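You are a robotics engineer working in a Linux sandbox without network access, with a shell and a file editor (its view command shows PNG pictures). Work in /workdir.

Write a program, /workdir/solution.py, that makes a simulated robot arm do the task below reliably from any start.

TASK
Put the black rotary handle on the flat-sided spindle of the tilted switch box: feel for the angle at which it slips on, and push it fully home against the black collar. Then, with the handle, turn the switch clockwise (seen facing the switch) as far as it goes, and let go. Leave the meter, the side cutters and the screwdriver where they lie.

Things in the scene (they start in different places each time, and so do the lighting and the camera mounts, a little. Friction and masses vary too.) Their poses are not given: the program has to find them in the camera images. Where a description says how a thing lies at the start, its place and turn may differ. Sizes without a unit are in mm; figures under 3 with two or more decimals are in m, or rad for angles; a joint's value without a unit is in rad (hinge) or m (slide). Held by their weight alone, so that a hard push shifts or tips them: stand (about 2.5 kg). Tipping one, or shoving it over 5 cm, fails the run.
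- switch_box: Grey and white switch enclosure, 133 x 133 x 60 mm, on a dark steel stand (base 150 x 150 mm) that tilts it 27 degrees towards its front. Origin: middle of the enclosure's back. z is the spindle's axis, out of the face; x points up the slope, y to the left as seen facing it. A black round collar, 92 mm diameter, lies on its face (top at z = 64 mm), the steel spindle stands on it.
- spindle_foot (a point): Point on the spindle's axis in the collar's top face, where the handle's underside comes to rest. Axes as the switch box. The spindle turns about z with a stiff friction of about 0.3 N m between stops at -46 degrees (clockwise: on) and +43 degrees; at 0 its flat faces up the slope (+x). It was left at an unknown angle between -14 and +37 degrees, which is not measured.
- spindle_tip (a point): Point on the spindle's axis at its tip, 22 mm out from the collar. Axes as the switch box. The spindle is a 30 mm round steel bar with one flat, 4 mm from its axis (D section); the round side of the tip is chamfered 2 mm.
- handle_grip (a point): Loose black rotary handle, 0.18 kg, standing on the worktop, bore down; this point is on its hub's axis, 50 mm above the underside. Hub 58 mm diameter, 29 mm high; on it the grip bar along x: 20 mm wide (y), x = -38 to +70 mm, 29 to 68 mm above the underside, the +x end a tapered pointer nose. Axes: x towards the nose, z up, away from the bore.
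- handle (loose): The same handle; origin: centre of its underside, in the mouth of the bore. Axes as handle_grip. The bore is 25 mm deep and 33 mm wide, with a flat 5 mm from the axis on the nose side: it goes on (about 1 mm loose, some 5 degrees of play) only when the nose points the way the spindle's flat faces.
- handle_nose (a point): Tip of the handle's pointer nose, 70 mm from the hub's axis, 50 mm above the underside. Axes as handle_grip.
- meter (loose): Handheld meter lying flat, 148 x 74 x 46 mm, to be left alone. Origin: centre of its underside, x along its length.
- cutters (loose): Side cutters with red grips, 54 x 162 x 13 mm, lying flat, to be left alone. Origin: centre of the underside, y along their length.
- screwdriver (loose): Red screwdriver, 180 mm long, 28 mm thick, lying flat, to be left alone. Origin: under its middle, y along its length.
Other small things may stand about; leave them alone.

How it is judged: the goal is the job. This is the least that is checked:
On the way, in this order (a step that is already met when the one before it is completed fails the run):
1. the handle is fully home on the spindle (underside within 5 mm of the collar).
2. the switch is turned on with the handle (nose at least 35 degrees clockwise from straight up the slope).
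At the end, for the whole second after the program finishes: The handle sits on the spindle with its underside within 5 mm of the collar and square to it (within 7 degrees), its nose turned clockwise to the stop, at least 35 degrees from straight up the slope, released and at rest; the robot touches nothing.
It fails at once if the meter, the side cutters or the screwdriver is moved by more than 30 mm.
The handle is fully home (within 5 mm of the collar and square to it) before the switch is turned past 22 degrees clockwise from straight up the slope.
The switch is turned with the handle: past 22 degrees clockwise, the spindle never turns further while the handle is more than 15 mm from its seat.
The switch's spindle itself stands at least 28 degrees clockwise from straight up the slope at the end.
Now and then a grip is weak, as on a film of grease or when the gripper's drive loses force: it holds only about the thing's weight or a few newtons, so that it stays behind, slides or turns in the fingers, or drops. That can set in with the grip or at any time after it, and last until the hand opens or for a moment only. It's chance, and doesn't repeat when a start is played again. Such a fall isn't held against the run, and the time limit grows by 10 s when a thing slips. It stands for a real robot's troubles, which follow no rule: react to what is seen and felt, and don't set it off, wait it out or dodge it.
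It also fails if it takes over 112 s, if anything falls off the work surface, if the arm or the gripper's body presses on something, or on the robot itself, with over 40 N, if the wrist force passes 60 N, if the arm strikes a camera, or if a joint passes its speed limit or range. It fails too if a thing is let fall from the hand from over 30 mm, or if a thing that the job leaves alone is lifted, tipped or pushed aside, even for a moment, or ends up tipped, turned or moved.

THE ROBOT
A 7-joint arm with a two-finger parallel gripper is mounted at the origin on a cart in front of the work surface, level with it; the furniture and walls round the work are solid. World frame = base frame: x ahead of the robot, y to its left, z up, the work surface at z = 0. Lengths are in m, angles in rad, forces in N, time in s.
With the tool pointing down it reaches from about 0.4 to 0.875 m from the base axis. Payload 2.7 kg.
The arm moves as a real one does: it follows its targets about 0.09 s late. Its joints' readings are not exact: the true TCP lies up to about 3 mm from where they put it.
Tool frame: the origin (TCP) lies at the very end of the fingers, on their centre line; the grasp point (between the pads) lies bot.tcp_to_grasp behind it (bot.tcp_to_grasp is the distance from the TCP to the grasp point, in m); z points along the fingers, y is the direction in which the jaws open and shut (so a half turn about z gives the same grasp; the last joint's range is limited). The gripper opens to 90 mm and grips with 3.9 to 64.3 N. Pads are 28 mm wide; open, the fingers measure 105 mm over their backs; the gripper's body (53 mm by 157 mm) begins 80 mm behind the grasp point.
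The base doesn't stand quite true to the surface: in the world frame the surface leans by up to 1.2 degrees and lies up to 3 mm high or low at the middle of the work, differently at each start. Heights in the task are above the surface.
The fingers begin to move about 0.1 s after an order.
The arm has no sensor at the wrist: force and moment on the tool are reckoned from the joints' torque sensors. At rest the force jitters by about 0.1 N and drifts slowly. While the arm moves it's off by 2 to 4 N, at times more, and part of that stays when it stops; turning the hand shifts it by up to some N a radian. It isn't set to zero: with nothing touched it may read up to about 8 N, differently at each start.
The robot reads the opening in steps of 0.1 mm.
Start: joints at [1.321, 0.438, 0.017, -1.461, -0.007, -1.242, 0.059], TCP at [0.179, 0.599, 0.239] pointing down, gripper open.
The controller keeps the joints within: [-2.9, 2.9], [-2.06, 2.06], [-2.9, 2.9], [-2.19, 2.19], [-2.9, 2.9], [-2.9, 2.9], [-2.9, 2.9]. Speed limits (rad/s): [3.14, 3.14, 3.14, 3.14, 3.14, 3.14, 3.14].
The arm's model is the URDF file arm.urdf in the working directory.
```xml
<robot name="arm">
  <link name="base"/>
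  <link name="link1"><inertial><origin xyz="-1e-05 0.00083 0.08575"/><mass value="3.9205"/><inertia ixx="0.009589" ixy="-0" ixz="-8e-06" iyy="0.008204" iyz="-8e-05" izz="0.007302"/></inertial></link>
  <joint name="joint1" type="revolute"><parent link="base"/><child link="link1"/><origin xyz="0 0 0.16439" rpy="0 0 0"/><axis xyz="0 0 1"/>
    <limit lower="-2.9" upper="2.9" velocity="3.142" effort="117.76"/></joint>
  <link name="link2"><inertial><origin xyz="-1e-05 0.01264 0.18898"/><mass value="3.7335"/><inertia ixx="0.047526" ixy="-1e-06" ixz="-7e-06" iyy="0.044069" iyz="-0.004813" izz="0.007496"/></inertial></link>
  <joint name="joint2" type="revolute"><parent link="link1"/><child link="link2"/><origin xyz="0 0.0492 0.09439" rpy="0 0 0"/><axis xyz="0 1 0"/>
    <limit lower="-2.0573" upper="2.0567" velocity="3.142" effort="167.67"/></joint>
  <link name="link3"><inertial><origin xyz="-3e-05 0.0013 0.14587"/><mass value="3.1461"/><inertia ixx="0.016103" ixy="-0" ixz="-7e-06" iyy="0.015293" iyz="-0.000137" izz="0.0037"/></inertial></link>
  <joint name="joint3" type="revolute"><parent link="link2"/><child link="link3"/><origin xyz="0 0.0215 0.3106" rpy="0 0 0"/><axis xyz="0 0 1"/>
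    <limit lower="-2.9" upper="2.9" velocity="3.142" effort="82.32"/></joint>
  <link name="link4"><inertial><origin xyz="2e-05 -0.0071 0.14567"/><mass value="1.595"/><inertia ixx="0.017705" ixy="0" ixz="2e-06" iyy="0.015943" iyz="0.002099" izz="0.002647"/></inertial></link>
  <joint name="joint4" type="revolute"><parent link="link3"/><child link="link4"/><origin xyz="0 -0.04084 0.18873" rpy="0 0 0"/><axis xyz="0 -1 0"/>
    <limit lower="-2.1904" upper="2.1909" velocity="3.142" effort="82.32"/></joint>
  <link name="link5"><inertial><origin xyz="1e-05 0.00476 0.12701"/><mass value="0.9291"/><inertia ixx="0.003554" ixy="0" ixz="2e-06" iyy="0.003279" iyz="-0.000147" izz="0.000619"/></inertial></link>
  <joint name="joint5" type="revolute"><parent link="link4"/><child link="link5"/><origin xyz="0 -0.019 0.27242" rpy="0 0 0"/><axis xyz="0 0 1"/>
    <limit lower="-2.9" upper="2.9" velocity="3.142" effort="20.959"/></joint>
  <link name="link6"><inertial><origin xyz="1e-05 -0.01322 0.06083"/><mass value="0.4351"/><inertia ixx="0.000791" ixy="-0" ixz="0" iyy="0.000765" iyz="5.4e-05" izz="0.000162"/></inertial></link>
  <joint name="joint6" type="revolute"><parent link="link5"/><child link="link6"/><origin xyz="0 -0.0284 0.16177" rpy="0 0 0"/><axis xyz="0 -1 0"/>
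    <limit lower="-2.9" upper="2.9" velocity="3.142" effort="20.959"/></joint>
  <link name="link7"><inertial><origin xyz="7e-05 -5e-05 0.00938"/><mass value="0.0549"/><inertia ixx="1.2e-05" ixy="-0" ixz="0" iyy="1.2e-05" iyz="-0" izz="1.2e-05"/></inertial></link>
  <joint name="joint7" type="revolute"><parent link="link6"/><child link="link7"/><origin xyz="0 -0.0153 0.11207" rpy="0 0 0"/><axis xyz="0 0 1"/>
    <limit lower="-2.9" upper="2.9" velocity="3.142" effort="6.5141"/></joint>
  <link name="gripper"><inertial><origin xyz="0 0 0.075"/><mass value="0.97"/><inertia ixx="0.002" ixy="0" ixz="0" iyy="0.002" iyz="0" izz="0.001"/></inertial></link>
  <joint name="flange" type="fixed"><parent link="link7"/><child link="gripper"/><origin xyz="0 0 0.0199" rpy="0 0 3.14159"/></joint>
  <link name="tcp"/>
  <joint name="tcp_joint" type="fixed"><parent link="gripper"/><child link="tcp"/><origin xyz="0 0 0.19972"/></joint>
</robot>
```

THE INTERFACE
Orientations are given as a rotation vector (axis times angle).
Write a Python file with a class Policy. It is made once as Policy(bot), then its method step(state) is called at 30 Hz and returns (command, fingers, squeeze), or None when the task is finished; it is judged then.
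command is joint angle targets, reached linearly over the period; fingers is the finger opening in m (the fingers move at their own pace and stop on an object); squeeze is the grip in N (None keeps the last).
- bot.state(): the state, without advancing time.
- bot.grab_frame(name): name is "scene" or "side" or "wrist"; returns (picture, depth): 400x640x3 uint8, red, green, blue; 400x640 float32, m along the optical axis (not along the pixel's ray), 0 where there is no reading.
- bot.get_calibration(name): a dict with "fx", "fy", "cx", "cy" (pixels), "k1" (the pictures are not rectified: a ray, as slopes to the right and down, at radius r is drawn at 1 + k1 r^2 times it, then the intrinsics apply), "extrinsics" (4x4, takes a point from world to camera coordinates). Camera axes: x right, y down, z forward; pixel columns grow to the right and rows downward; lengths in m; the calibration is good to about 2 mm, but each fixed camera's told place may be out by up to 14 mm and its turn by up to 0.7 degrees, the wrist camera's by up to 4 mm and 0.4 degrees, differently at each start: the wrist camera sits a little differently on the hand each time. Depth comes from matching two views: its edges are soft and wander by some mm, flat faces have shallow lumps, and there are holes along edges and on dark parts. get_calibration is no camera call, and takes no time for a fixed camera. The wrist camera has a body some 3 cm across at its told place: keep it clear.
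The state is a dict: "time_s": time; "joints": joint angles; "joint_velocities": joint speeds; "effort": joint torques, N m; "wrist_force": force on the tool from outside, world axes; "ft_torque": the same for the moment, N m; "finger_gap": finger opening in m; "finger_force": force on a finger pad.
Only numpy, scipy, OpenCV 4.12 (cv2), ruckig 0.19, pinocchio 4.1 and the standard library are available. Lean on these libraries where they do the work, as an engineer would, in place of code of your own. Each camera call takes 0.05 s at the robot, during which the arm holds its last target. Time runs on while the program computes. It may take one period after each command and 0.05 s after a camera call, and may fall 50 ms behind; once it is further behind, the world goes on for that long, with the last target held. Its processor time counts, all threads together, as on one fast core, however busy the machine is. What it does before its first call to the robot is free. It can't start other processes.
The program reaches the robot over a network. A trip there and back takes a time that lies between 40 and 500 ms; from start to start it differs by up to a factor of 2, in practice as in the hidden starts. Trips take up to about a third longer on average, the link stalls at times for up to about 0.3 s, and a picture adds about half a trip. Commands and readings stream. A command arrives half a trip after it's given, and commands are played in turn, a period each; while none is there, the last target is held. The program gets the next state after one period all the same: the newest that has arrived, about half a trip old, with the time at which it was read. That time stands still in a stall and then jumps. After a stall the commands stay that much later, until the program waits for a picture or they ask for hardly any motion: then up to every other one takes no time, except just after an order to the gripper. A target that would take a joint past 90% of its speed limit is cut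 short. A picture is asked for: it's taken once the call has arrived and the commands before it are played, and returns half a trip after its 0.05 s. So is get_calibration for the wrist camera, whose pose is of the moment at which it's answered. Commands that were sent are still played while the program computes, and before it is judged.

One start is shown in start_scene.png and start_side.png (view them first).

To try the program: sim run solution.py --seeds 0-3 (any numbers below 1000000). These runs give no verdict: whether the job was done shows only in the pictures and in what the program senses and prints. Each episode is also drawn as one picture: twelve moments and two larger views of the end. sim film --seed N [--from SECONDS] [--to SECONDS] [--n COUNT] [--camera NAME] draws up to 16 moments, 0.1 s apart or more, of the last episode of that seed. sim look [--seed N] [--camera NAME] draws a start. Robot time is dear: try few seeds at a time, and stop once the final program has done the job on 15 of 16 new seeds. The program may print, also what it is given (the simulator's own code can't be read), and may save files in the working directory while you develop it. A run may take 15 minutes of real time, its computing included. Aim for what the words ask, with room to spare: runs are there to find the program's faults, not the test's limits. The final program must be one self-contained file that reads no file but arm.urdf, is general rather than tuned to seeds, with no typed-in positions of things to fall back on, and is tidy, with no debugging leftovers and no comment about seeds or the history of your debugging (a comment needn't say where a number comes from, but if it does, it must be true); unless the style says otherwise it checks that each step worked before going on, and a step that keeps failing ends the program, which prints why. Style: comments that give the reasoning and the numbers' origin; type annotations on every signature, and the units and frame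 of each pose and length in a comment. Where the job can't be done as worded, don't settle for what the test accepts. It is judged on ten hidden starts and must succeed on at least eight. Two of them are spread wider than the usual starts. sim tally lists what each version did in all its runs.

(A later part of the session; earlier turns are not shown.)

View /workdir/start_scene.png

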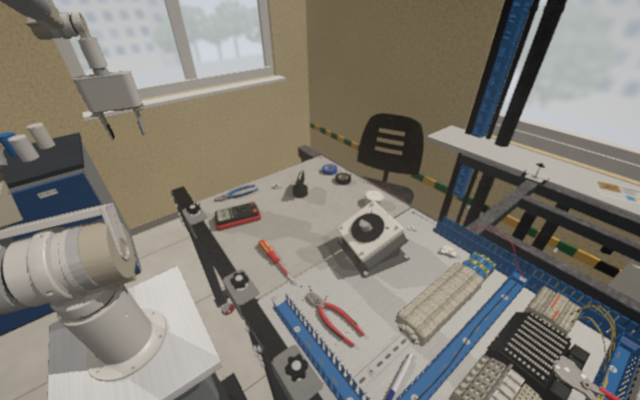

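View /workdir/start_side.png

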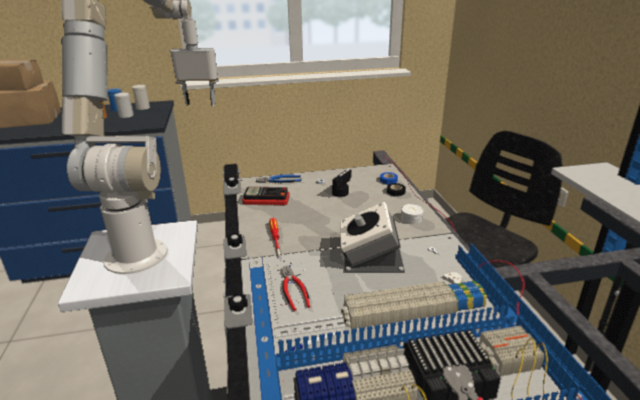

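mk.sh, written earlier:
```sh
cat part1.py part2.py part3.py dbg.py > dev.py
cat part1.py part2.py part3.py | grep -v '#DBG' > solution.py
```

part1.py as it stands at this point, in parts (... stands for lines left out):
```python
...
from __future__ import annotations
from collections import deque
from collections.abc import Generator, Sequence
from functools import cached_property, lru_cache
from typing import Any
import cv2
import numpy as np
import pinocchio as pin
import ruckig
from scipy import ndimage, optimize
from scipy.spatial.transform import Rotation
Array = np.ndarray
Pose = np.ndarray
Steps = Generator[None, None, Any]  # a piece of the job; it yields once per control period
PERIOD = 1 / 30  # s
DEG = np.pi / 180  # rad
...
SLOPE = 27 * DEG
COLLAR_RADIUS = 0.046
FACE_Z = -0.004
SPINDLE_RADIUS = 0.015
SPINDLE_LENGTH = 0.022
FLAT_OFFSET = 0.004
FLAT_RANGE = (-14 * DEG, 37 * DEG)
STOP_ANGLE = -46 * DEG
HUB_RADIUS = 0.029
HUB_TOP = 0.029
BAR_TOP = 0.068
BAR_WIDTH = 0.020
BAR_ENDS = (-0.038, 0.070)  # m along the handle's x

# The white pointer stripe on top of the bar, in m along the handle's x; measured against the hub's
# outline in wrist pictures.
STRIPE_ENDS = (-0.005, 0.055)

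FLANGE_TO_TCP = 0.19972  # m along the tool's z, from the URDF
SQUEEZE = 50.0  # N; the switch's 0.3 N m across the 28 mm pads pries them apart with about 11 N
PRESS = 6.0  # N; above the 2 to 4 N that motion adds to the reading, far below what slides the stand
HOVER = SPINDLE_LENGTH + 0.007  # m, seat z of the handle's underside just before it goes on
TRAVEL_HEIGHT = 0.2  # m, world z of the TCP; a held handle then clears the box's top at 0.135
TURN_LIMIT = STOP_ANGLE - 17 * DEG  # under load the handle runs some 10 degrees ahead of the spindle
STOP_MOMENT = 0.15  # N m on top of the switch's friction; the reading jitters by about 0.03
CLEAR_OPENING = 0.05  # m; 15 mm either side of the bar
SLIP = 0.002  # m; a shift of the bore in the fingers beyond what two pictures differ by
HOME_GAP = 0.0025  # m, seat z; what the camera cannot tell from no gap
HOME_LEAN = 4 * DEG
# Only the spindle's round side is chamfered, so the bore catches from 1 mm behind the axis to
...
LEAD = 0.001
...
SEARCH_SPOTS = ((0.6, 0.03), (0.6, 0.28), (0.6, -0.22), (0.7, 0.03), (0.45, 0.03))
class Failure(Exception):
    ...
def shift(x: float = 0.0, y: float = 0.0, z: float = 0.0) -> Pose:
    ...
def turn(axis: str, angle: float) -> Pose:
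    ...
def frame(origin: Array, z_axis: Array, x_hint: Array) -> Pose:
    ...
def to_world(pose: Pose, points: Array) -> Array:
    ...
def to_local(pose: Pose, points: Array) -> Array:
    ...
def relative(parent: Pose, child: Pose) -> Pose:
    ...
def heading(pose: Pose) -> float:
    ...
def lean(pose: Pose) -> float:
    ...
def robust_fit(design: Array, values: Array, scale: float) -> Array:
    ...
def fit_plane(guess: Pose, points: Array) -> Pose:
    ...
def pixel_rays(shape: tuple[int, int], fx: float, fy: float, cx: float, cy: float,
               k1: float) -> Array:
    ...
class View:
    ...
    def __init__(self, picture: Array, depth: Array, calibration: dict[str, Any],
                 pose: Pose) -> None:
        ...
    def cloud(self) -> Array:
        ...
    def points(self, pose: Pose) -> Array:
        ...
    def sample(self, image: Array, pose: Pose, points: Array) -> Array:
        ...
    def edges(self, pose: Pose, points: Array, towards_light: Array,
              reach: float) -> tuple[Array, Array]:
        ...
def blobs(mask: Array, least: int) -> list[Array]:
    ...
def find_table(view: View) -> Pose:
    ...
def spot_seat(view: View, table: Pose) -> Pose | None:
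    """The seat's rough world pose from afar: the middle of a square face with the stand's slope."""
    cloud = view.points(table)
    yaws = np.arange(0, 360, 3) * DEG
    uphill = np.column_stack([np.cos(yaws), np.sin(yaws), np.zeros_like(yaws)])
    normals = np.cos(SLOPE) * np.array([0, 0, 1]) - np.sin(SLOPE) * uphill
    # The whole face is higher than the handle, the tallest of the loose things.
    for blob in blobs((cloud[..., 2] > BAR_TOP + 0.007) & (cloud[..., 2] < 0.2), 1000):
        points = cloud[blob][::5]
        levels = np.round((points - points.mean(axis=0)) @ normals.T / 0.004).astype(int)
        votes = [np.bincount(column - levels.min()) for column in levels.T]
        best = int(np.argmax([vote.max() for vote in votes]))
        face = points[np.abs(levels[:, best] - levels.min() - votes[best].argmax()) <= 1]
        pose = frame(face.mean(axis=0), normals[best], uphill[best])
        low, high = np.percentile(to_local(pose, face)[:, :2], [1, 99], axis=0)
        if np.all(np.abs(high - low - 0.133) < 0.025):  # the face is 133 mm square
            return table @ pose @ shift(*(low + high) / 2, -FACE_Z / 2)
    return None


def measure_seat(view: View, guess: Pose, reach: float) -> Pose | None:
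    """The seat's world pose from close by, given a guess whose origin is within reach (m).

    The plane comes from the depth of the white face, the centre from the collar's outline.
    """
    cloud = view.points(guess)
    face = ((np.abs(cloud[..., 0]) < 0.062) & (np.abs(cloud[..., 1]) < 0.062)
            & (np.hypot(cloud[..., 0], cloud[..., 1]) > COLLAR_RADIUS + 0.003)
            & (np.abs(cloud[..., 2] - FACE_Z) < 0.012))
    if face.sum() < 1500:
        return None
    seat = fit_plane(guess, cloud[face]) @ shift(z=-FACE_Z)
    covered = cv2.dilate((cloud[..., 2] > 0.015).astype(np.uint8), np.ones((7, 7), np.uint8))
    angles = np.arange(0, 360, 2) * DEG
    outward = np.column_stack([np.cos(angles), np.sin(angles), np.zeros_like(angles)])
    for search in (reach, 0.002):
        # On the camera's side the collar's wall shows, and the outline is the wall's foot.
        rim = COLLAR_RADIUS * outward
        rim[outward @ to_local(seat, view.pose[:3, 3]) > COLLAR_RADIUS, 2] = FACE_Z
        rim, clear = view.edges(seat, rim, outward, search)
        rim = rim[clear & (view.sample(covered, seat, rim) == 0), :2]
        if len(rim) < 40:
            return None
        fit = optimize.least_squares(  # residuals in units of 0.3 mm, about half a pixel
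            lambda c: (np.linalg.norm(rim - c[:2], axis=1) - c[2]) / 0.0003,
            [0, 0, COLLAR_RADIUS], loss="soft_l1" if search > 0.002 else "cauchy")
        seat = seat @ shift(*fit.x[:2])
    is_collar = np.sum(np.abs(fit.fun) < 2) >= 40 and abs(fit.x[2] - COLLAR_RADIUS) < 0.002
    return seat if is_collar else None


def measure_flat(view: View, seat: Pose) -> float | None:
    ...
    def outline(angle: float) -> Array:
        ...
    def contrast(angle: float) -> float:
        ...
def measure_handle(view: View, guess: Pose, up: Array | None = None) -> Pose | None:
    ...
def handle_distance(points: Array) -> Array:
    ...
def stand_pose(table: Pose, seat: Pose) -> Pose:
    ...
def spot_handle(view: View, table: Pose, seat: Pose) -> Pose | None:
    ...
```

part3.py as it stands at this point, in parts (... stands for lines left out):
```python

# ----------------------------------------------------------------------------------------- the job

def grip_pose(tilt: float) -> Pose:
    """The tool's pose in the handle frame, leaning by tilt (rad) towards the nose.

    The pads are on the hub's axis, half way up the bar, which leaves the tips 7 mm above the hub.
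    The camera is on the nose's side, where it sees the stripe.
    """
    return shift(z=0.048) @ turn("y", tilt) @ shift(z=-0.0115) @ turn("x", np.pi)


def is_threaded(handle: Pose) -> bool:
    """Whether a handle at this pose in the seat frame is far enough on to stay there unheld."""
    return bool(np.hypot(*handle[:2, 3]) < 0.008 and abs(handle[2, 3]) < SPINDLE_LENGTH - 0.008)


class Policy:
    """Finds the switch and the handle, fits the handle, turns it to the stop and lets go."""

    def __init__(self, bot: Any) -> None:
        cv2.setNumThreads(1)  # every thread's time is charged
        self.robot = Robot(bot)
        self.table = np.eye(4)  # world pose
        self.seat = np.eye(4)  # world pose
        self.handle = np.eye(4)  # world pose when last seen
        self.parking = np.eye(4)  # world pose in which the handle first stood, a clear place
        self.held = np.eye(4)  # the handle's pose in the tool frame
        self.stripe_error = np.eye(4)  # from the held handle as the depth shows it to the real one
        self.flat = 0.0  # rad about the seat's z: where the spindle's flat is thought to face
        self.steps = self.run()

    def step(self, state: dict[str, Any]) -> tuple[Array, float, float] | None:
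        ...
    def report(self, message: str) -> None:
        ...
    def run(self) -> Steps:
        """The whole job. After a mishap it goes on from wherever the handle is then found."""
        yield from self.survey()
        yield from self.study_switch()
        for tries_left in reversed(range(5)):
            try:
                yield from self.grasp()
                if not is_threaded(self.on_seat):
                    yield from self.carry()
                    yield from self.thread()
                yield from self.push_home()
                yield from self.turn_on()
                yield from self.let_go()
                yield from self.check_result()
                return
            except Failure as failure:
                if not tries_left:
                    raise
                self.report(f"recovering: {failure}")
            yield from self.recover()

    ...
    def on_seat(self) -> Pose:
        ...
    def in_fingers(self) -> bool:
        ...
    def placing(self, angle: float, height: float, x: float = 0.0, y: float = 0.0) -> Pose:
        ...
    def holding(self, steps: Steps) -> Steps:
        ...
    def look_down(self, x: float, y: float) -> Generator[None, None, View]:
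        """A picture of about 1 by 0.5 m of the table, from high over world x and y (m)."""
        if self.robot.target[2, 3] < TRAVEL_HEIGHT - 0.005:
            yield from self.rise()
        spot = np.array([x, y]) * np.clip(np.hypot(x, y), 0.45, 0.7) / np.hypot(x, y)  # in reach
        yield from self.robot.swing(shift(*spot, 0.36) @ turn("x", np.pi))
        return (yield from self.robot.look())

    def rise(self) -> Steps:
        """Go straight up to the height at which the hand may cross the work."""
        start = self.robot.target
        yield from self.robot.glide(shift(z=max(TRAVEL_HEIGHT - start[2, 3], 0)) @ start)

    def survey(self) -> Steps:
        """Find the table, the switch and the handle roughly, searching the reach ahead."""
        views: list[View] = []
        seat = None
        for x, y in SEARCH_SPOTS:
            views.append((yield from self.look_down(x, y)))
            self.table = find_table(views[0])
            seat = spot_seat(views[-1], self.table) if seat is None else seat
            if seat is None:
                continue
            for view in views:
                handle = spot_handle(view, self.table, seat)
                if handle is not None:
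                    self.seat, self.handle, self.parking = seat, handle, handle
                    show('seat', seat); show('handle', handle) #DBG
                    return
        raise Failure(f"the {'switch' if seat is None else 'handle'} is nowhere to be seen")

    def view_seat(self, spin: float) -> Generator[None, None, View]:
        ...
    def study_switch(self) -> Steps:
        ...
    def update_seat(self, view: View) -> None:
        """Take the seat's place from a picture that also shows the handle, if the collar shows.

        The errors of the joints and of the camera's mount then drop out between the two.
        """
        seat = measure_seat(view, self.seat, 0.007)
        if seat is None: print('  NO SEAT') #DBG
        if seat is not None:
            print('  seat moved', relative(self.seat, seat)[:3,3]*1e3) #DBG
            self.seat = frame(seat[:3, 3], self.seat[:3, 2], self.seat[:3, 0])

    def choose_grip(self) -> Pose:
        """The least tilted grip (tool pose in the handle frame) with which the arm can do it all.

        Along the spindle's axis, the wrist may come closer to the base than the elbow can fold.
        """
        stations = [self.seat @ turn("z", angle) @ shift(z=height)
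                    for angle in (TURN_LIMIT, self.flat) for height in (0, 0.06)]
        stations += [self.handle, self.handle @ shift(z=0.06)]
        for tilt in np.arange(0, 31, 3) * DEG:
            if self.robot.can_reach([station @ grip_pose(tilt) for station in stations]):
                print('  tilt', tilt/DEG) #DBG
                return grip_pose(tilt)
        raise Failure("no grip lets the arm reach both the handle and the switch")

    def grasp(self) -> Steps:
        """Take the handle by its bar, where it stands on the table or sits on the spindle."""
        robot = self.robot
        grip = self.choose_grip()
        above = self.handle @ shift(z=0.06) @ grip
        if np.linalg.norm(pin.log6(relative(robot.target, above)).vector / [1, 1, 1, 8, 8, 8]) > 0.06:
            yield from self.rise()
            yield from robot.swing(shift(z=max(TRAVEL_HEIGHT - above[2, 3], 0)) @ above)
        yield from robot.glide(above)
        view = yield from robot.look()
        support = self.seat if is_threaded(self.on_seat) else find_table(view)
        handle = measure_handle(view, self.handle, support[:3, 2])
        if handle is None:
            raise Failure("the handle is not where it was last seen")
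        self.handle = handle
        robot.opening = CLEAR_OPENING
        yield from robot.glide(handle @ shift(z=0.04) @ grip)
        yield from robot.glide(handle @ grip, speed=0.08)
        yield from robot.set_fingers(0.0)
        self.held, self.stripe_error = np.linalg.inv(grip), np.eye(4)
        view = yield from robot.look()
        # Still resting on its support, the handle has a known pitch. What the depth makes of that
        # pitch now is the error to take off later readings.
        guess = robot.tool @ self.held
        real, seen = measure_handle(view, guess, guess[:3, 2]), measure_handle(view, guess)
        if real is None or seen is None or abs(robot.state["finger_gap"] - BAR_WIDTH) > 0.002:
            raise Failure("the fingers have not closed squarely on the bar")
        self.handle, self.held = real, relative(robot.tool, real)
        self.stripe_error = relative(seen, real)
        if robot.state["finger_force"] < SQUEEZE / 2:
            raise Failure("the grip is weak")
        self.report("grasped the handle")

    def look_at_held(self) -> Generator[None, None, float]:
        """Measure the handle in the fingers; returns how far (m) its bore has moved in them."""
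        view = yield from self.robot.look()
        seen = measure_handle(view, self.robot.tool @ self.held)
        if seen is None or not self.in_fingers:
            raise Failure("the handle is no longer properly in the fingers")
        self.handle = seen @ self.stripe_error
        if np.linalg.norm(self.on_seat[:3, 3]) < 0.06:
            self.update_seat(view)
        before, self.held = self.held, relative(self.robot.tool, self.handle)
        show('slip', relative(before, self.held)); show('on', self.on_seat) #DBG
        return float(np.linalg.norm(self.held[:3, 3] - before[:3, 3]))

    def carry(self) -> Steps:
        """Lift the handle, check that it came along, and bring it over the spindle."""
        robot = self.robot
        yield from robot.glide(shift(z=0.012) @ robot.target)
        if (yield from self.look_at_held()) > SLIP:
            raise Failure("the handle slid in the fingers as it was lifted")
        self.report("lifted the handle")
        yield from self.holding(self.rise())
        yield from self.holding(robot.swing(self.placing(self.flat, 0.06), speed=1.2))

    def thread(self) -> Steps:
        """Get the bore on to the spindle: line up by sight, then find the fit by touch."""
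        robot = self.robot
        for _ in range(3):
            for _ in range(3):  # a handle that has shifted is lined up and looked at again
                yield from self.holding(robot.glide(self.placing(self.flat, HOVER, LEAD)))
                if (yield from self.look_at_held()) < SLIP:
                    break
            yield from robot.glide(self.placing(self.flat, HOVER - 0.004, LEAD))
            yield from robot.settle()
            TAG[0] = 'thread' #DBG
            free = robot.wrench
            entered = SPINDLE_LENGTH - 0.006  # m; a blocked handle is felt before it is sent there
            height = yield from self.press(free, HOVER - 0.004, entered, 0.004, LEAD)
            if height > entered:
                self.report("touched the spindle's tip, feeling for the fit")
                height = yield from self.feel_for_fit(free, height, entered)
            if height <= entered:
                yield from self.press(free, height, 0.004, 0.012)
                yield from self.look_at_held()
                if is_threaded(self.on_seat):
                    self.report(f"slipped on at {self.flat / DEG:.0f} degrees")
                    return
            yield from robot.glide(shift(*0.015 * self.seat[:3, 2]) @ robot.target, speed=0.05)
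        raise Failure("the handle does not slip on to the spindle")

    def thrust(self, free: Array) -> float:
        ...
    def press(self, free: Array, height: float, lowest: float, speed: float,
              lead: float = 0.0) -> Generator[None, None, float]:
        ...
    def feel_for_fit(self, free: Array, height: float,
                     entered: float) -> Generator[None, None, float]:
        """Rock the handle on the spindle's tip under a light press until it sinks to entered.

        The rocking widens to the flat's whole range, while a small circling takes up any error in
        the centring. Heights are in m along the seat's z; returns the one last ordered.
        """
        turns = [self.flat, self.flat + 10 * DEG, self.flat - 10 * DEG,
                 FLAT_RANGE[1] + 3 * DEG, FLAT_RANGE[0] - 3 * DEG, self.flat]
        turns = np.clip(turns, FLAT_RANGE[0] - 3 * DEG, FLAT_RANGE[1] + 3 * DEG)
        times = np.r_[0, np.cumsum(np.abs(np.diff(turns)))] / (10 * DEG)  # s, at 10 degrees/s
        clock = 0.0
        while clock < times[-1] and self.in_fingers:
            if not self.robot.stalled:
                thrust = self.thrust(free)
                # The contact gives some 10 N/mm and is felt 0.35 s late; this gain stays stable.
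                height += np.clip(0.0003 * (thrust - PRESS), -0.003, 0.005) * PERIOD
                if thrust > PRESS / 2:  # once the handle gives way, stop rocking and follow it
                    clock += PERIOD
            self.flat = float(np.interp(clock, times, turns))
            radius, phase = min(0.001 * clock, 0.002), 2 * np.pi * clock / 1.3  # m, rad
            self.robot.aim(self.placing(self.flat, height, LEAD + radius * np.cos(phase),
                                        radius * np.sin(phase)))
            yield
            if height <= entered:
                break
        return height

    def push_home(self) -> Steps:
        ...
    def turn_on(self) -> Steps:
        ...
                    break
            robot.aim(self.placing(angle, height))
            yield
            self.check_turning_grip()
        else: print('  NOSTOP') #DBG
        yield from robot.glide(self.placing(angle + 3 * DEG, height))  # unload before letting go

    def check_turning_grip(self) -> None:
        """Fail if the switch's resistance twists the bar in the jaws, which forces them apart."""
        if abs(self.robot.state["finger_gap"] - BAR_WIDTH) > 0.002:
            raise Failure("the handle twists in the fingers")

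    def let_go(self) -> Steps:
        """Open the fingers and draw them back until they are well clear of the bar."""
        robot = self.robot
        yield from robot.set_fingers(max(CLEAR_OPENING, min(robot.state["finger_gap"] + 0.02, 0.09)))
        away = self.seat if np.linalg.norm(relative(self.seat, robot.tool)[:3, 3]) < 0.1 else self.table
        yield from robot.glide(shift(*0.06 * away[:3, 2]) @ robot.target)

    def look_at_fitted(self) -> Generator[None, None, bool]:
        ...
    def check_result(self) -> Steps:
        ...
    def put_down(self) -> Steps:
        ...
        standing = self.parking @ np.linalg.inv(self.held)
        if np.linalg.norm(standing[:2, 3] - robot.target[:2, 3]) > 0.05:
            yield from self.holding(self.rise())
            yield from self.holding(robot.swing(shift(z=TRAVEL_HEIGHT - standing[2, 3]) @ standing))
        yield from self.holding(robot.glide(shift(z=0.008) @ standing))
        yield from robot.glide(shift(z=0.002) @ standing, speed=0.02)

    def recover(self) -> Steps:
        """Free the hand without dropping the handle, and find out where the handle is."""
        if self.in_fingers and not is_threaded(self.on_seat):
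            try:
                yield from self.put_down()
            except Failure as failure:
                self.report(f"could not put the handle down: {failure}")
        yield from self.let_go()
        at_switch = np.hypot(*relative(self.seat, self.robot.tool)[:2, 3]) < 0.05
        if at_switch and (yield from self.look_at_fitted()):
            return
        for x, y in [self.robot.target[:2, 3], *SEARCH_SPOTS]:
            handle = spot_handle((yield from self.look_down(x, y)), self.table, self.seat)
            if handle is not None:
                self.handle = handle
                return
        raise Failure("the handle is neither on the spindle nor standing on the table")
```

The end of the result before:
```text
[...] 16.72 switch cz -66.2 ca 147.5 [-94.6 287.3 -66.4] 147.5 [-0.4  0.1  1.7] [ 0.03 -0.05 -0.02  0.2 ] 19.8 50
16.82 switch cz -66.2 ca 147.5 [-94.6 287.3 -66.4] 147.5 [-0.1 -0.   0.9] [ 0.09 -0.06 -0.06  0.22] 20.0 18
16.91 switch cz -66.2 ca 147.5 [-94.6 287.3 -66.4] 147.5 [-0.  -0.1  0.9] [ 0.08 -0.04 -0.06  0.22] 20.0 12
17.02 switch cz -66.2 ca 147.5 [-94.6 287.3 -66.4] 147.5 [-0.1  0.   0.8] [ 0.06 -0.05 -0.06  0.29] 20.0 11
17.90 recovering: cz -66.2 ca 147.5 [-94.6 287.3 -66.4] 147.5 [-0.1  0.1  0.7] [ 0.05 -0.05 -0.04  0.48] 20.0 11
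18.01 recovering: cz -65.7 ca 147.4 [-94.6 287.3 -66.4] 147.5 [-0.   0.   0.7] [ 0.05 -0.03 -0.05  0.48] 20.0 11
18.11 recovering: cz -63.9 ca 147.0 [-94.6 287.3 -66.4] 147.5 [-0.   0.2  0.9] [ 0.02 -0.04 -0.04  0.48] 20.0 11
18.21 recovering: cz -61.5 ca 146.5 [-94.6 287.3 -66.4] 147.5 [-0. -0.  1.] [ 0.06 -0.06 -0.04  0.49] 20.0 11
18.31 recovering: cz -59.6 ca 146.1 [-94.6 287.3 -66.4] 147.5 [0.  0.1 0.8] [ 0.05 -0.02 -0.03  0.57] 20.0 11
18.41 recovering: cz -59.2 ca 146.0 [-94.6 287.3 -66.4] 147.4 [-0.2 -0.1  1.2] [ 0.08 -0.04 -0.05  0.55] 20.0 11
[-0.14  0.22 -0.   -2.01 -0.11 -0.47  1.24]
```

```bash
cd /workdir; cat > ed.py <<'E'
import re
def sub(fn,name,new):
    s=open(fn).read();a=s.index('    def %s('%name);m=re.search(r'\n    (def |@)',s[a+5:])
    b=a+5+m.start()+1 if m else len(s)
    open(fn,'w').write(s[:a]+new.strip('\n')+('\n\n' if m else '\n')+s[b:])
def rep(fn,o,n):
    s=open(fn).read();assert s.count(o)==1,(s.count(o),o);open(fn,'w').write(s.replace(o,n))
E
python3 - <<'E'
from ed import *
P='part3.py'
rep('part1.py',"TURN_LIMIT = STOP_ANGLE - 17 * DEG  # under load the handle runs some 10 degrees ahead of the spindle",
"""# Under load the loose bore shifts sideways too, and the handle runs 14 degrees ahead of the spindle
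# (measured from where the moment rises). The hand is sent at most 8 degrees beyond that.
TURN_LIMIT = STOP_ANGLE - 22 * DEG""")
rep('part1.py',"PRESS = 6.0  # N; above the 2 to 4 N that motion adds to the reading, far below what slides the stand","PRESS = 6.0  # N; above the 2 to 4 N that motion adds to the reading; some 20 N slide the stand")
rep(P,'''    The pads are on the hub's axis, half way up the bar, which leaves the tips 7 mm above the hub.
    The camera is on the nose's side, where it sees the stripe.
    """
    return shift(z=0.048) @ turn("y", tilt) @ shift(z=-0.0115) @ turn("x", np.pi)
''','''    The pads are on the hub's axis, so that a push does not twist the bar between them. The camera
    is on the nose's side, where it sees the stripe.
    """
    # The lowest corner of the 28 mm pads stays 7 mm above the hub: the camera may be 4 mm out.
    height = HUB_TOP + 0.007 + 0.014 * abs(np.sin(tilt)) + TCP_TO_GRASP * np.cos(tilt)
    return shift(z=height) @ turn("y", tilt) @ shift(z=-TCP_TO_GRASP) @ turn("x", np.pi)
''')
rep('part1.py',"SQUEEZE = 50.0","TCP_TO_GRASP = 0.0115  # m along the tool's z, as bot.tcp_to_grasp gives it\nSQUEEZE = 50.0")
rep(P,'''                yield from self.grasp()
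''','''                if self.choose_grip() is None and not is_threaded(self.on_seat):
                    yield from self.turn_round()
                if (grip := self.choose_grip()) is None:
                    raise Failure("no grip lets the arm reach both the handle and the switch")
                yield from self.grasp(grip)
''')
rep(P,"def choose_grip(self) -> Pose:","def choose_grip(self) -> Pose | None:")
rep(P,"np.arange(0, 31, 3)","np.arange(0, 37, 3)")
rep(P,'''        raise Failure("no grip lets the arm reach both the handle and the switch")

    def grasp(self) -> Steps:
        """Take the handle by its bar, where it stands on the table or sits on the spindle."""
        robot = self.robot
        grip = self.choose_grip()
        above = self.handle @ shift(z=0.06) @ grip
        if np.linalg.norm(pin.log6(relative(robot.target, above)).vector / [1, 1, 1, 8, 8, 8]) > 0.06:
            yield from self.rise()
            yield from robot.swing(shift(z=max(TRAVEL_HEIGHT - above[2, 3], 0)) @ above)
        yield from robot.glide(above)
''','''        return None

    def turn_round(self) -> Steps:
        """Stand the handle with its nose away from the base, where a tilted grip is in reach."""
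        self.report("turning the handle round for a better grip")
        yield from self.grasp(grip_pose(0.0))
        self.parking = frame(self.handle[:3, 3], self.handle[:3, 2], self.handle[:3, 3])
        yield from self.lift()
        yield from self.recover()

    def grasp(self, grip: Pose) -> Steps:
        """Take the handle, on the table or on the spindle; grip is the tool's pose in its frame."""
        robot = self.robot
        yield from self.travel(self.handle @ shift(z=0.06) @ grip)
''')
rep(P,'''        self.stripe_error = relative(seen, real)
        if robot.state["finger_force"] < SQUEEZE / 2:
            raise Failure("the grip is weak")
''','''        self.stripe_error = relative(seen, real)
        if not is_threaded(self.on_seat):
            self.parking = real
        self.check_squeeze()
''')
rep(P,"self.seat, self.handle, self.parking = seat, handle, handle","self.seat, self.handle = seat, handle")
rep(P,"# world pose in which the handle first stood, a clear place","# world pose in which the handle last stood, a clear place\n        self.aloft = False  # the handle has been lifted and nothing but the hand supports it")
rep(P,'''                    yield from self.carry()
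''','''                    yield from self.lift()
                    yield from self.carry()
''')
rep(P,'''        if self.robot.target[2, 3] < TRAVEL_HEIGHT - 0.005:
            yield from self.rise()
''','''        yield from self.rise()
''')
sub(P,'rise','''
    def rise(self) -> Steps:
        """Go up to the height at which the hand may cross the work, off the spindle first."""
        robot = self.robot
        x, y, z = relative(self.seat, robot.target)[:3, 3]
        if np.hypot(x, y) < 0.05 and z < 0.07:  # with the TCP above this, a held handle is off
            yield from robot.glide(shift(*(0.08 - z) * self.seat[:3, 2]) @ robot.target, speed=0.05)
        if robot.target[2, 3] < TRAVEL_HEIGHT - 0.005:
            yield from robot.glide(shift(z=TRAVEL_HEIGHT - robot.target[2, 3]) @ robot.target)

    def travel(self, goal: Pose) -> Steps:
        """Go to a world tool pose: straight if it is about under the hand, else over the work."""
        robot = self.robot
        if (np.hypot(*(goal - robot.target)[:2, 3]) > 0.04
                or np.linalg.norm(pin.log3(relative(robot.target, goal)[:3, :3])) > 5 * DEG):
            yield from self.rise()
            yield from robot.swing(shift(z=max(TRAVEL_HEIGHT - goal[2, 3], 0)) @ goal)
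        yield from robot.glide(goal)
''')
sub(P,'look_at_held','''
    def check_squeeze(self) -> None:
        """Fail if the gripper's drive has lost much of its force."""
        if self.robot.state["finger_force"] < SQUEEZE / 2:
            raise Failure("the grip is weak")

    def look_at_held(self) -> Generator[None, None, float]:
        """Measure the handle in the fingers; returns how far (m) its bore has moved in them."""
        view = yield from self.robot.look()
        seen = None
        for swivel in (0, -20, -40, 20):  # degrees; a weak grip lets it swing between the pads
            swung = shift(z=-TCP_TO_GRASP) @ turn("y", swivel * DEG) @ shift(z=TCP_TO_GRASP)
            if (seen := measure_handle(view, self.robot.tool @ swung @ self.held)) is not None:
                break
        if seen is None or not self.in_fingers:
            raise Failure("the handle is no longer properly in the fingers")
        self.handle = seen @ self.stripe_error
        if np.linalg.norm(self.on_seat[:3, 3]) < 0.08:
            self.update_seat(view)
        before, self.held = self.held, relative(self.robot.tool, self.handle)
        show('slip', relative(before, self.held), self.on_seat) #DBG
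        return float(np.linalg.norm(self.held[:3, 3] - before[:3, 3]))
''')
sub(P,'carry','''
    def lift(self) -> Steps:
        """Lift the handle off the table, checking that it comes along."""
        self.aloft = True
        yield from self.robot.glide(shift(z=0.012) @ self.robot.target)
        if (yield from self.look_at_held()) > SLIP:
            raise Failure("the handle slid in the fingers as it was lifted")
        self.report("lifted the handle")
        for _ in self.rise():
            yield
            self.check_squeeze()  # still over its place, the handle is soon put back

    def carry(self) -> Steps:
        """Bring the handle over the spindle, high enough to be clear even if it has slid."""
        yield from self.holding(self.robot.swing(self.placing(self.flat, 0.055), speed=1.2))
        yield from self.look_at_held()
        if self.robot.kinematics.solve(self.placing(self.flat, 0.0)) is None:
            raise Failure("the handle has swung too far in the fingers to be put on")
''')
rep(P,"yield from self.press(free, height, 0.004, 0.012)","yield from self.press(free, height, 0.003, 0.012)")
rep(P,'''                    self.report(f"slipped on''','''                    self.aloft = False
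                    self.report(f"slipped on''')
sub(P,'push_home','''
    def push_home(self) -> Generator[None, None, Array]:
        """Press the handle down until the collar is felt, and see that no gap is left.

        Returns the wrench (N and N m, world axes) from before the collar was touched.
        """
        robot = self.robot
        free = robot.wrench
        for _ in range(3):  # each further try presses harder, counting from what is left of the last
            self.flat = heading(self.on_seat)
            # Going on to 12 mm below the collar lets the finger tips push on the hub, should the
            # bar slide between the pads.
            yield from self.press(robot.wrench, self.on_seat[2, 3], -0.012, 0.002)
            touch = relative(self.seat, robot.tool @ self.held)[2, 3]  # m, seat z
            # Take back what was ordered while the touch was on its way, or the stand creeps off.
            yield from robot.glide(self.placing(self.flat, touch + 0.0005))
            slip = yield from self.look_at_held()
            if self.on_seat[2, 3] < HOME_GAP and lean(self.on_seat) < HOME_LEAN:
                if slip > SLIP:
                    raise Failure("the handle slid in the fingers as it was pushed home")
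                self.report("pushed home")
                return free
        raise Failure("the handle does not go fully home")
''')
rep(P,'''                yield from self.push_home()
                yield from self.turn_on()
''','''                free = yield from self.push_home()
                yield from self.turn_on(free)
''')
sub(P,'turn_on','''
    def turn_on(self, free: Array) -> Steps:
        """Turn the handle clockwise, briskly at first, then slowly until the stop is felt.

        free is the wrench (N and N m, world axes) with the handle off the collar.
        """
        robot = self.robot
        start, home = heading(self.on_seat), self.on_seat[2, 3]  # rad and m, seat frame
        slow_from = min(start, STOP_ANGLE - 2 * DEG)
        brisk = start + (slow_from - start) * progress(30 * DEG / max(start - slow_from, 1e-3))
        slow = np.arange(slow_from, TURN_LIMIT, -5 * DEG * PERIOD)
        relief = 0.001  # m along the seat's z; the arm wanders by this much, and the collar is hard
        moments: list[float] = []  # N m about the seat's z, one per period of the slow part
        for self.flat in np.r_[brisk, slow]:
            relief = np.clip(relief + GIVE * (self.thrust(free) - PRESS) * PERIOD, 0.001, 0.0022)
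            robot.aim(self.placing(self.flat, home + relief))
            yield
            while robot.stalled:
                yield
            self.check_squeeze()
            if abs(robot.state["finger_gap"] - BAR_WIDTH) > 0.002:
                raise Failure("the handle twists in the fingers and forces them apart")
            if heading(relative(self.seat, robot.tool @ self.held)) < slow_from:
                moments.append(float(robot.wrench[3:] @ self.seat[:3, 2]))
                if rise_over_trend(moments) > STOP_MOMENT:
                    self.report(f"felt the stop with the hand sent to {self.flat / DEG:.0f} degrees")
                    break
        else:
            self.report("turned beyond the switch's travel without feeling a distinct stop")
        # Take the load off the flat, so that the bore slides freely, and close the relief again.
        self.flat += 4 * DEG
        yield from robot.glide(self.placing(self.flat, home + relief))
        yield from robot.settle()
        yield from self.press(robot.wrench, home + relief, home - 0.0005, 0.003)
''')
s=open(P).read();a=s.index("    def check_turning_grip");b=s.index("    def let_go");open(P,'w').write(s[:a]+s[b:])
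rep(P,'''class Policy:''','''def rise_over_trend(moments: Sequence[float]) -> float:
    """How far (N m) the newest of one moment per period lies above the trend of the earlier ones.

    The reading drifts as the hand turns, by up to a third as fast as it rises at the stop.
    """
    earlier = moments[:-15]  # the last half second may hold the rise itself
    if len(earlier) < 30:
        return 0.0
    trend = np.polyfit(np.arange(len(earlier)), earlier, 1)
    return float(moments[-1] - np.polyval(trend, len(moments) - 1))


class Policy:''')
rep(P,'''                # The contact gives some 10 N/mm and is felt 0.35 s late; this gain stays stable.
                height += np.clip(0.0003 * (thrust - PRESS), -0.003, 0.005) * PERIOD
''','''                height += GIVE * (thrust - PRESS) * PERIOD
''')
rep('part1.py',"HOVER = ","GIVE = 0.0003  # m/s per N of excess thrust; stable on a 10 N/mm contact that is felt 0.35 s late\nHOVER = ")
sub(P,'put_down','''
    def standing(self) -> Pose:
        """The world tool pose that stands the held handle on its parking place.

        If the handle has swung far in the fingers, the hand only leans as much as is safe and in
        reach. The handle then lands on the hub's rim and rocks upright when released.
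        """
        grip = np.linalg.inv(self.held)  # the tool's pose in the handle frame
        tilt = np.arctan2(-grip[0, 2], -grip[2, 2])
        pads = to_world(grip, np.array([0, 0, -TCP_TO_GRASP]))  # m, handle frame
        for safe in np.clip(tilt, -20 * DEG, 36 * DEG) * np.linspace(1, 0, 5):
            pose = self.parking @ shift(*pads) @ turn("y", safe - tilt) @ shift(*-pads) @ grip
            if self.robot.kinematics.solve(pose) is not None:
                break
        return pose

    def put_down(self) -> Steps:
        """Lower the held handle on to its parking place until the table is felt."""
        robot = self.robot
        yield from self.holding(self.travel(shift(z=0.025) @ self.standing()))
        try:
            yield from self.look_at_held()
            clearance = 0.012  # m, world z; a leaning hub's rim hangs up to 8 mm low
        except Failure:
            clearance = 0.025  # unseen, it has to be felt for all the way
        yield from self.holding(robot.glide(shift(z=clearance) @ self.standing()))
        yield from robot.settle()
        free = robot.wrench
        for _ in robot.glide(shift(z=-0.001) @ self.standing(), speed=0.007):
            yield
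            while robot.stalled:
                yield
            if (robot.wrench - free)[2] > PRESS:
                robot.aim(robot.tool)  # back to where the touch was read
                break
''')
sub(P,'recover','''
    def recover(self) -> Steps:
        """Free the hand without dropping the handle, and find out where the handle is."""
        if self.aloft and self.in_fingers:
            try:
                yield from self.put_down()
            except Failure:
                if self.in_fingers:  # better to stop with it in the hand than to let it fall
                    raise
        self.aloft = False
        yield from self.let_go()
        if np.hypot(*relative(self.seat, self.robot.tool)[:2, 3]) < 0.05:
            if (yield from self.look_at_fitted()):
                return
        for spot in (None, *SEARCH_SPOTS):  # first from where the hand is
            view = yield from (self.robot.look() if spot is None else self.look_down(*spot))
            if (handle := spot_handle(view, self.table, self.seat)) is not None:
                self.handle = handle
                return
        raise Failure("the handle is neither on the spindle nor standing on the table")
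''')
rep(P,"            print('  seat moved', relative(self.seat, seat)[:3,3]*1e3) #DBG","            print('  seat moved', relative(self.seat, seat)[:3,3]*1e3, end='') #DBG")
rep(P,"show('seat', seat); show('handle', handle)","show('seat/handle', seat, handle)")
s=open('dbg.py').read();a=s.index('def show');b=s.index('def dump')
open('dbg.py','w').write(s[:a]+"def show(n,*Ts): print(' ',n,*[np.round(np.r_[T[:3,3]*1e3,Rotation.from_matrix(T[:3,:3]).as_euler('xyz')/DEG],1) for T in Ts])\n"+s[b:])
E
sh mk.sh; sim run dev.py --seeds 8-15 > o.txt; grep -v "slip \[\|drawn\|printed\|  cal " o.txt
```

```text
seed 8: ran (42.98 s, 0.14 s of it while the program computed)
  peaks (forces smoothed over 0.04 s; joint_speed as a share of its limit): {'wrist_N': 13.74, 'joint_speed': 0.48}
      seat/handle [ 567.5 -107.5  104.    -0.3  -26.3   12.1] [568.  145.6  -3.6  -0.8   0.1 -51.5]
    [  8.7 s] switch found, its flat near 10 degrees
      tilt 0.0
      tilt 0.0
    [ 16.7 s] grasped the handle
    [ 18.1 s] lifted the handle
    [ 29.1 s] slipped on at 10 degrees
    [ 31.8 s] pushed home
    [ 37.4 s] felt the stop with the hand sent to -63 degrees
      seat moved [ 0.47  0.01 -0.09]  final [  0.2  -0.9   0.8  -0.   -0.2 -58.6]
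    [ 41.5 s] done: the handle is 0.8 mm from the collar, 0.2 degrees off square, its nose at -59 degrees
    log 6496
seed 9: ran (81.53 s, 0.24 s of it while the program computed)
  peaks (forces smoothed over 0.04 s; joint_speed as a share of its limit): {'wrist_N': 16.59, 'joint_speed': 0.47}
      seat/handle [609.2 217.9 101.4  -0.5 -26.2  12.2] [ 690.2 -185.3   -0.6    0.9   -0.2  144.1]
    [  9.2 s] switch found, its flat near 8 degrees
      tilt 0.0
      tilt 0.0
    [ 16.7 s] grasped the handle
    [ 18.1 s] recovering: the handle slid in the fingers as it was lifted
      tilt 0.0
      tilt 0.0
    [ 29.8 s] grasped the handle
    [ 31.2 s] lifted the handle
    [ 36.5 s] recovering: the handle has swung too far in the fingers to be put on
      tilt 0.0
      tilt 0.0
    [ 54.2 s] grasped the handle
    [ 55.6 s] lifted the handle
    [ 67.6 s] slipped on at 8 degrees
    [ 70.4 s] pushed home
    [ 75.8 s] felt the stop with the hand sent to -63 degrees
      seat moved [0.63 0.61 0.02]  final [  0.2  -1.2   0.5  -0.   -0.5 -57.5]
    [ 80.0 s] done: the handle is 0.5 mm from the collar, 0.5 degrees off square, its nose at -58 degrees
    log 8899
seed 10: ran (47.4 s, 0.18 s of it while the program computed)
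  peaks (forces smoothed over 0.04 s; joint_speed as a share of its limit): {'wrist_N': 14.66, 'joint_speed': 0.47}
      seat/handle [ 632.2 -171.5   99.     0.3  -25.9  -12.1] [566.5  71.   -2.5   1.2  -0.   65.6]
    [  9.8 s] switch found, its flat near 35 degrees
      tilt 0.0
      tilt 0.0
    [ 17.0 s] grasped the handle
    [ 18.6 s] lifted the handle
    [ 26.3 s] touched the spindle's tip, feeling for the fit
    [ 30.3 s] slipped on at 37 degrees
    [ 34.7 s] pushed home
    [ 41.7 s] felt the stop with the hand sent to -66 degrees
      seat moved [-0.57  0.19  0.15]  final [ -0.   -0.3   0.6  -0.1  -1.7 -59. ]
    [ 45.9 s] done: the handle is 0.6 mm from the collar, 1.7 degrees off square, its nose at -59 degrees
    log 7901
seed 11: ran (42.93 s, 0.17 s of it while the program computed)
  peaks (forces smoothed over 0.04 s; joint_speed as a share of its limit): {'wrist_N': 12.44, 'joint_speed': 0.47}
      seat/handle [ 546.5 -147.1  104.    -0.8  -27.4  -14.6] [599.9 144.9  -5.   -0.5   0.7  69.8]
    [  9.4 s] switch found, its flat near 18 degrees
      tilt 14.999999999999998
      tilt 14.999999999999998
    [ 16.2 s] grasped the handle
    [ 17.7 s] lifted the handle
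    [ 27.9 s] slipped on at 18 degrees
    [ 31.2 s] pushed home
    [ 37.6 s] felt the stop with the hand sent to -66 degrees
      seat moved [-1.9  -0.84  1.05]  final [ -0.4  -0.2   0.6  -0.   -0.3 -58.2]
    [ 41.4 s] done: the handle is 0.6 mm from the collar, 0.3 degrees off square, its nose at -58 degrees
    log 0473
seed 12: ran (41.89 s, 0.13 s of it while the program computed)
  peaks (forces smoothed over 0.04 s; joint_speed as a share of its limit): {'wrist_N': 24.32, 'joint_speed': 0.48}
      seat/handle [568.5 143.2 104.5  -0.4 -27.6 -11.8] [ 583.2 -108.3    0.7   -0.1   -0.6  -36.5]
    [  9.9 s] switch found, its flat near 31 degrees
      tilt 18.0
      tilt 18.0
    [ 16.7 s] grasped the handle
    [ 18.2 s] lifted the handle
    [ 28.2 s] slipped on at 31 degrees
    [ 31.0 s] pushed home
    [ 36.1 s] felt the stop with the hand sent to -58 degrees
      seat moved [-0.06  0.1  -0.84]  final [  0.2  -1.8   0.9  -0.   -0.5 -53.4]
    [ 40.4 s] done: the handle is 0.9 mm from the collar, 0.5 degrees off square, its nose at -53 degrees
    log 1148
seed 13: ran (44.63 s, 0.11 s of it while the program computed)
  peaks (forces smoothed over 0.04 s; joint_speed as a share of its limit): {'wrist_N': 14.89, 'joint_speed': 0.47}
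      seat/handle [545.2 228.9 102.7  -0.1 -26.3  -6. ] [ 613.3 -244.    -5.6    0.6   -0.3  109.3]
    [  9.5 s] switch found, its flat near 37 degrees
      tilt 14.999999999999998
      tilt 14.999999999999998
    [ 16.8 s] grasped the handle
    [ 18.2 s] lifted the handle
    [ 29.5 s] slipped on at 37 degrees
    [ 31.5 s] pushed home
    [ 37.9 s] felt the stop with the hand sent to -63 degrees
      seat moved [-0.02  0.74 -0.42]  final [  0.5  -1.2   1.3  -0.   -0.5 -58.1]
    [ 43.2 s] done: the handle is 1.3 mm from the collar, 0.5 degrees off square, its nose at -58 degrees
    log 8901
seed 14: ran (53.63 s, 0.28 s of it while the program computed)
  peaks (forces smoothed over 0.04 s; joint_speed as a share of its limit): {'wrist_N': 21.2, 'joint_speed': 0.47}
      seat/handle [597.  166.5 105.7  -0.6 -27.3  21.3] [ 548.3 -262.4    2.3    0.     0.6  143.9]
    [ 14.9 s] switch found, its flat near 15 degrees
      tilt 0.0
      tilt 0.0
    [ 22.9 s] grasped the handle
    [ 24.6 s] lifted the handle
    [ 37.2 s] slipped on at 15 degrees
    [ 41.1 s] pushed home
    [ 47.4 s] felt the stop with the hand sent to -66 degrees
      seat moved [-1.89  2.23 -0.51]  final [  0.2  -0.6   0.5  -0.   -0.9 -59.1]
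    [ 52.1 s] done: the handle is 0.5 mm from the collar, 0.9 degrees off square, its nose at -59 degrees
    log 9095
seed 15: ran (66.28 s, 0.14 s of it while the program computed)
  peaks (forces smoothed over 0.04 s; joint_speed as a share of its limit): {'wrist_N': 21.57, 'joint_speed': 0.47}
      seat/handle [ 604.5 -109.8  100.5    0.9  -26.4  -15.4] [563.6 221.8   1.1  -0.4   0.9 -92.9]
    [ 10.6 s] switch found, its flat near 37 degrees
      tilt 3.0
      tilt 3.0
    [ 19.6 s] grasped the handle
    [ 21.4 s] lifted the handle
    [ 33.7 s] slipped on at 37 degrees
    [ 41.9 s] recovering: the handle slid in the fingers as it was pushed home
      seat moved [-0.69 -0.1  -0.09]  final [-1.  -1.7  0.7 -0.   0.5 36.3]
      tilt 3.0
      tilt 3.0
    [ 50.2 s] grasped the handle
    [ 53.1 s] pushed home
    [ 59.8 s] felt the stop with the hand sent to -65 degrees
      seat moved [ 0.48  3.21 -0.63]  final [ -0.3  -0.9   0.6  -0.   -0.7 -58.6]
    [ 64.7 s] done: the handle is 0.6 mm from the collar, 0.7 degrees off square, its nose at -59 degrees
    log 8162
8 run
```

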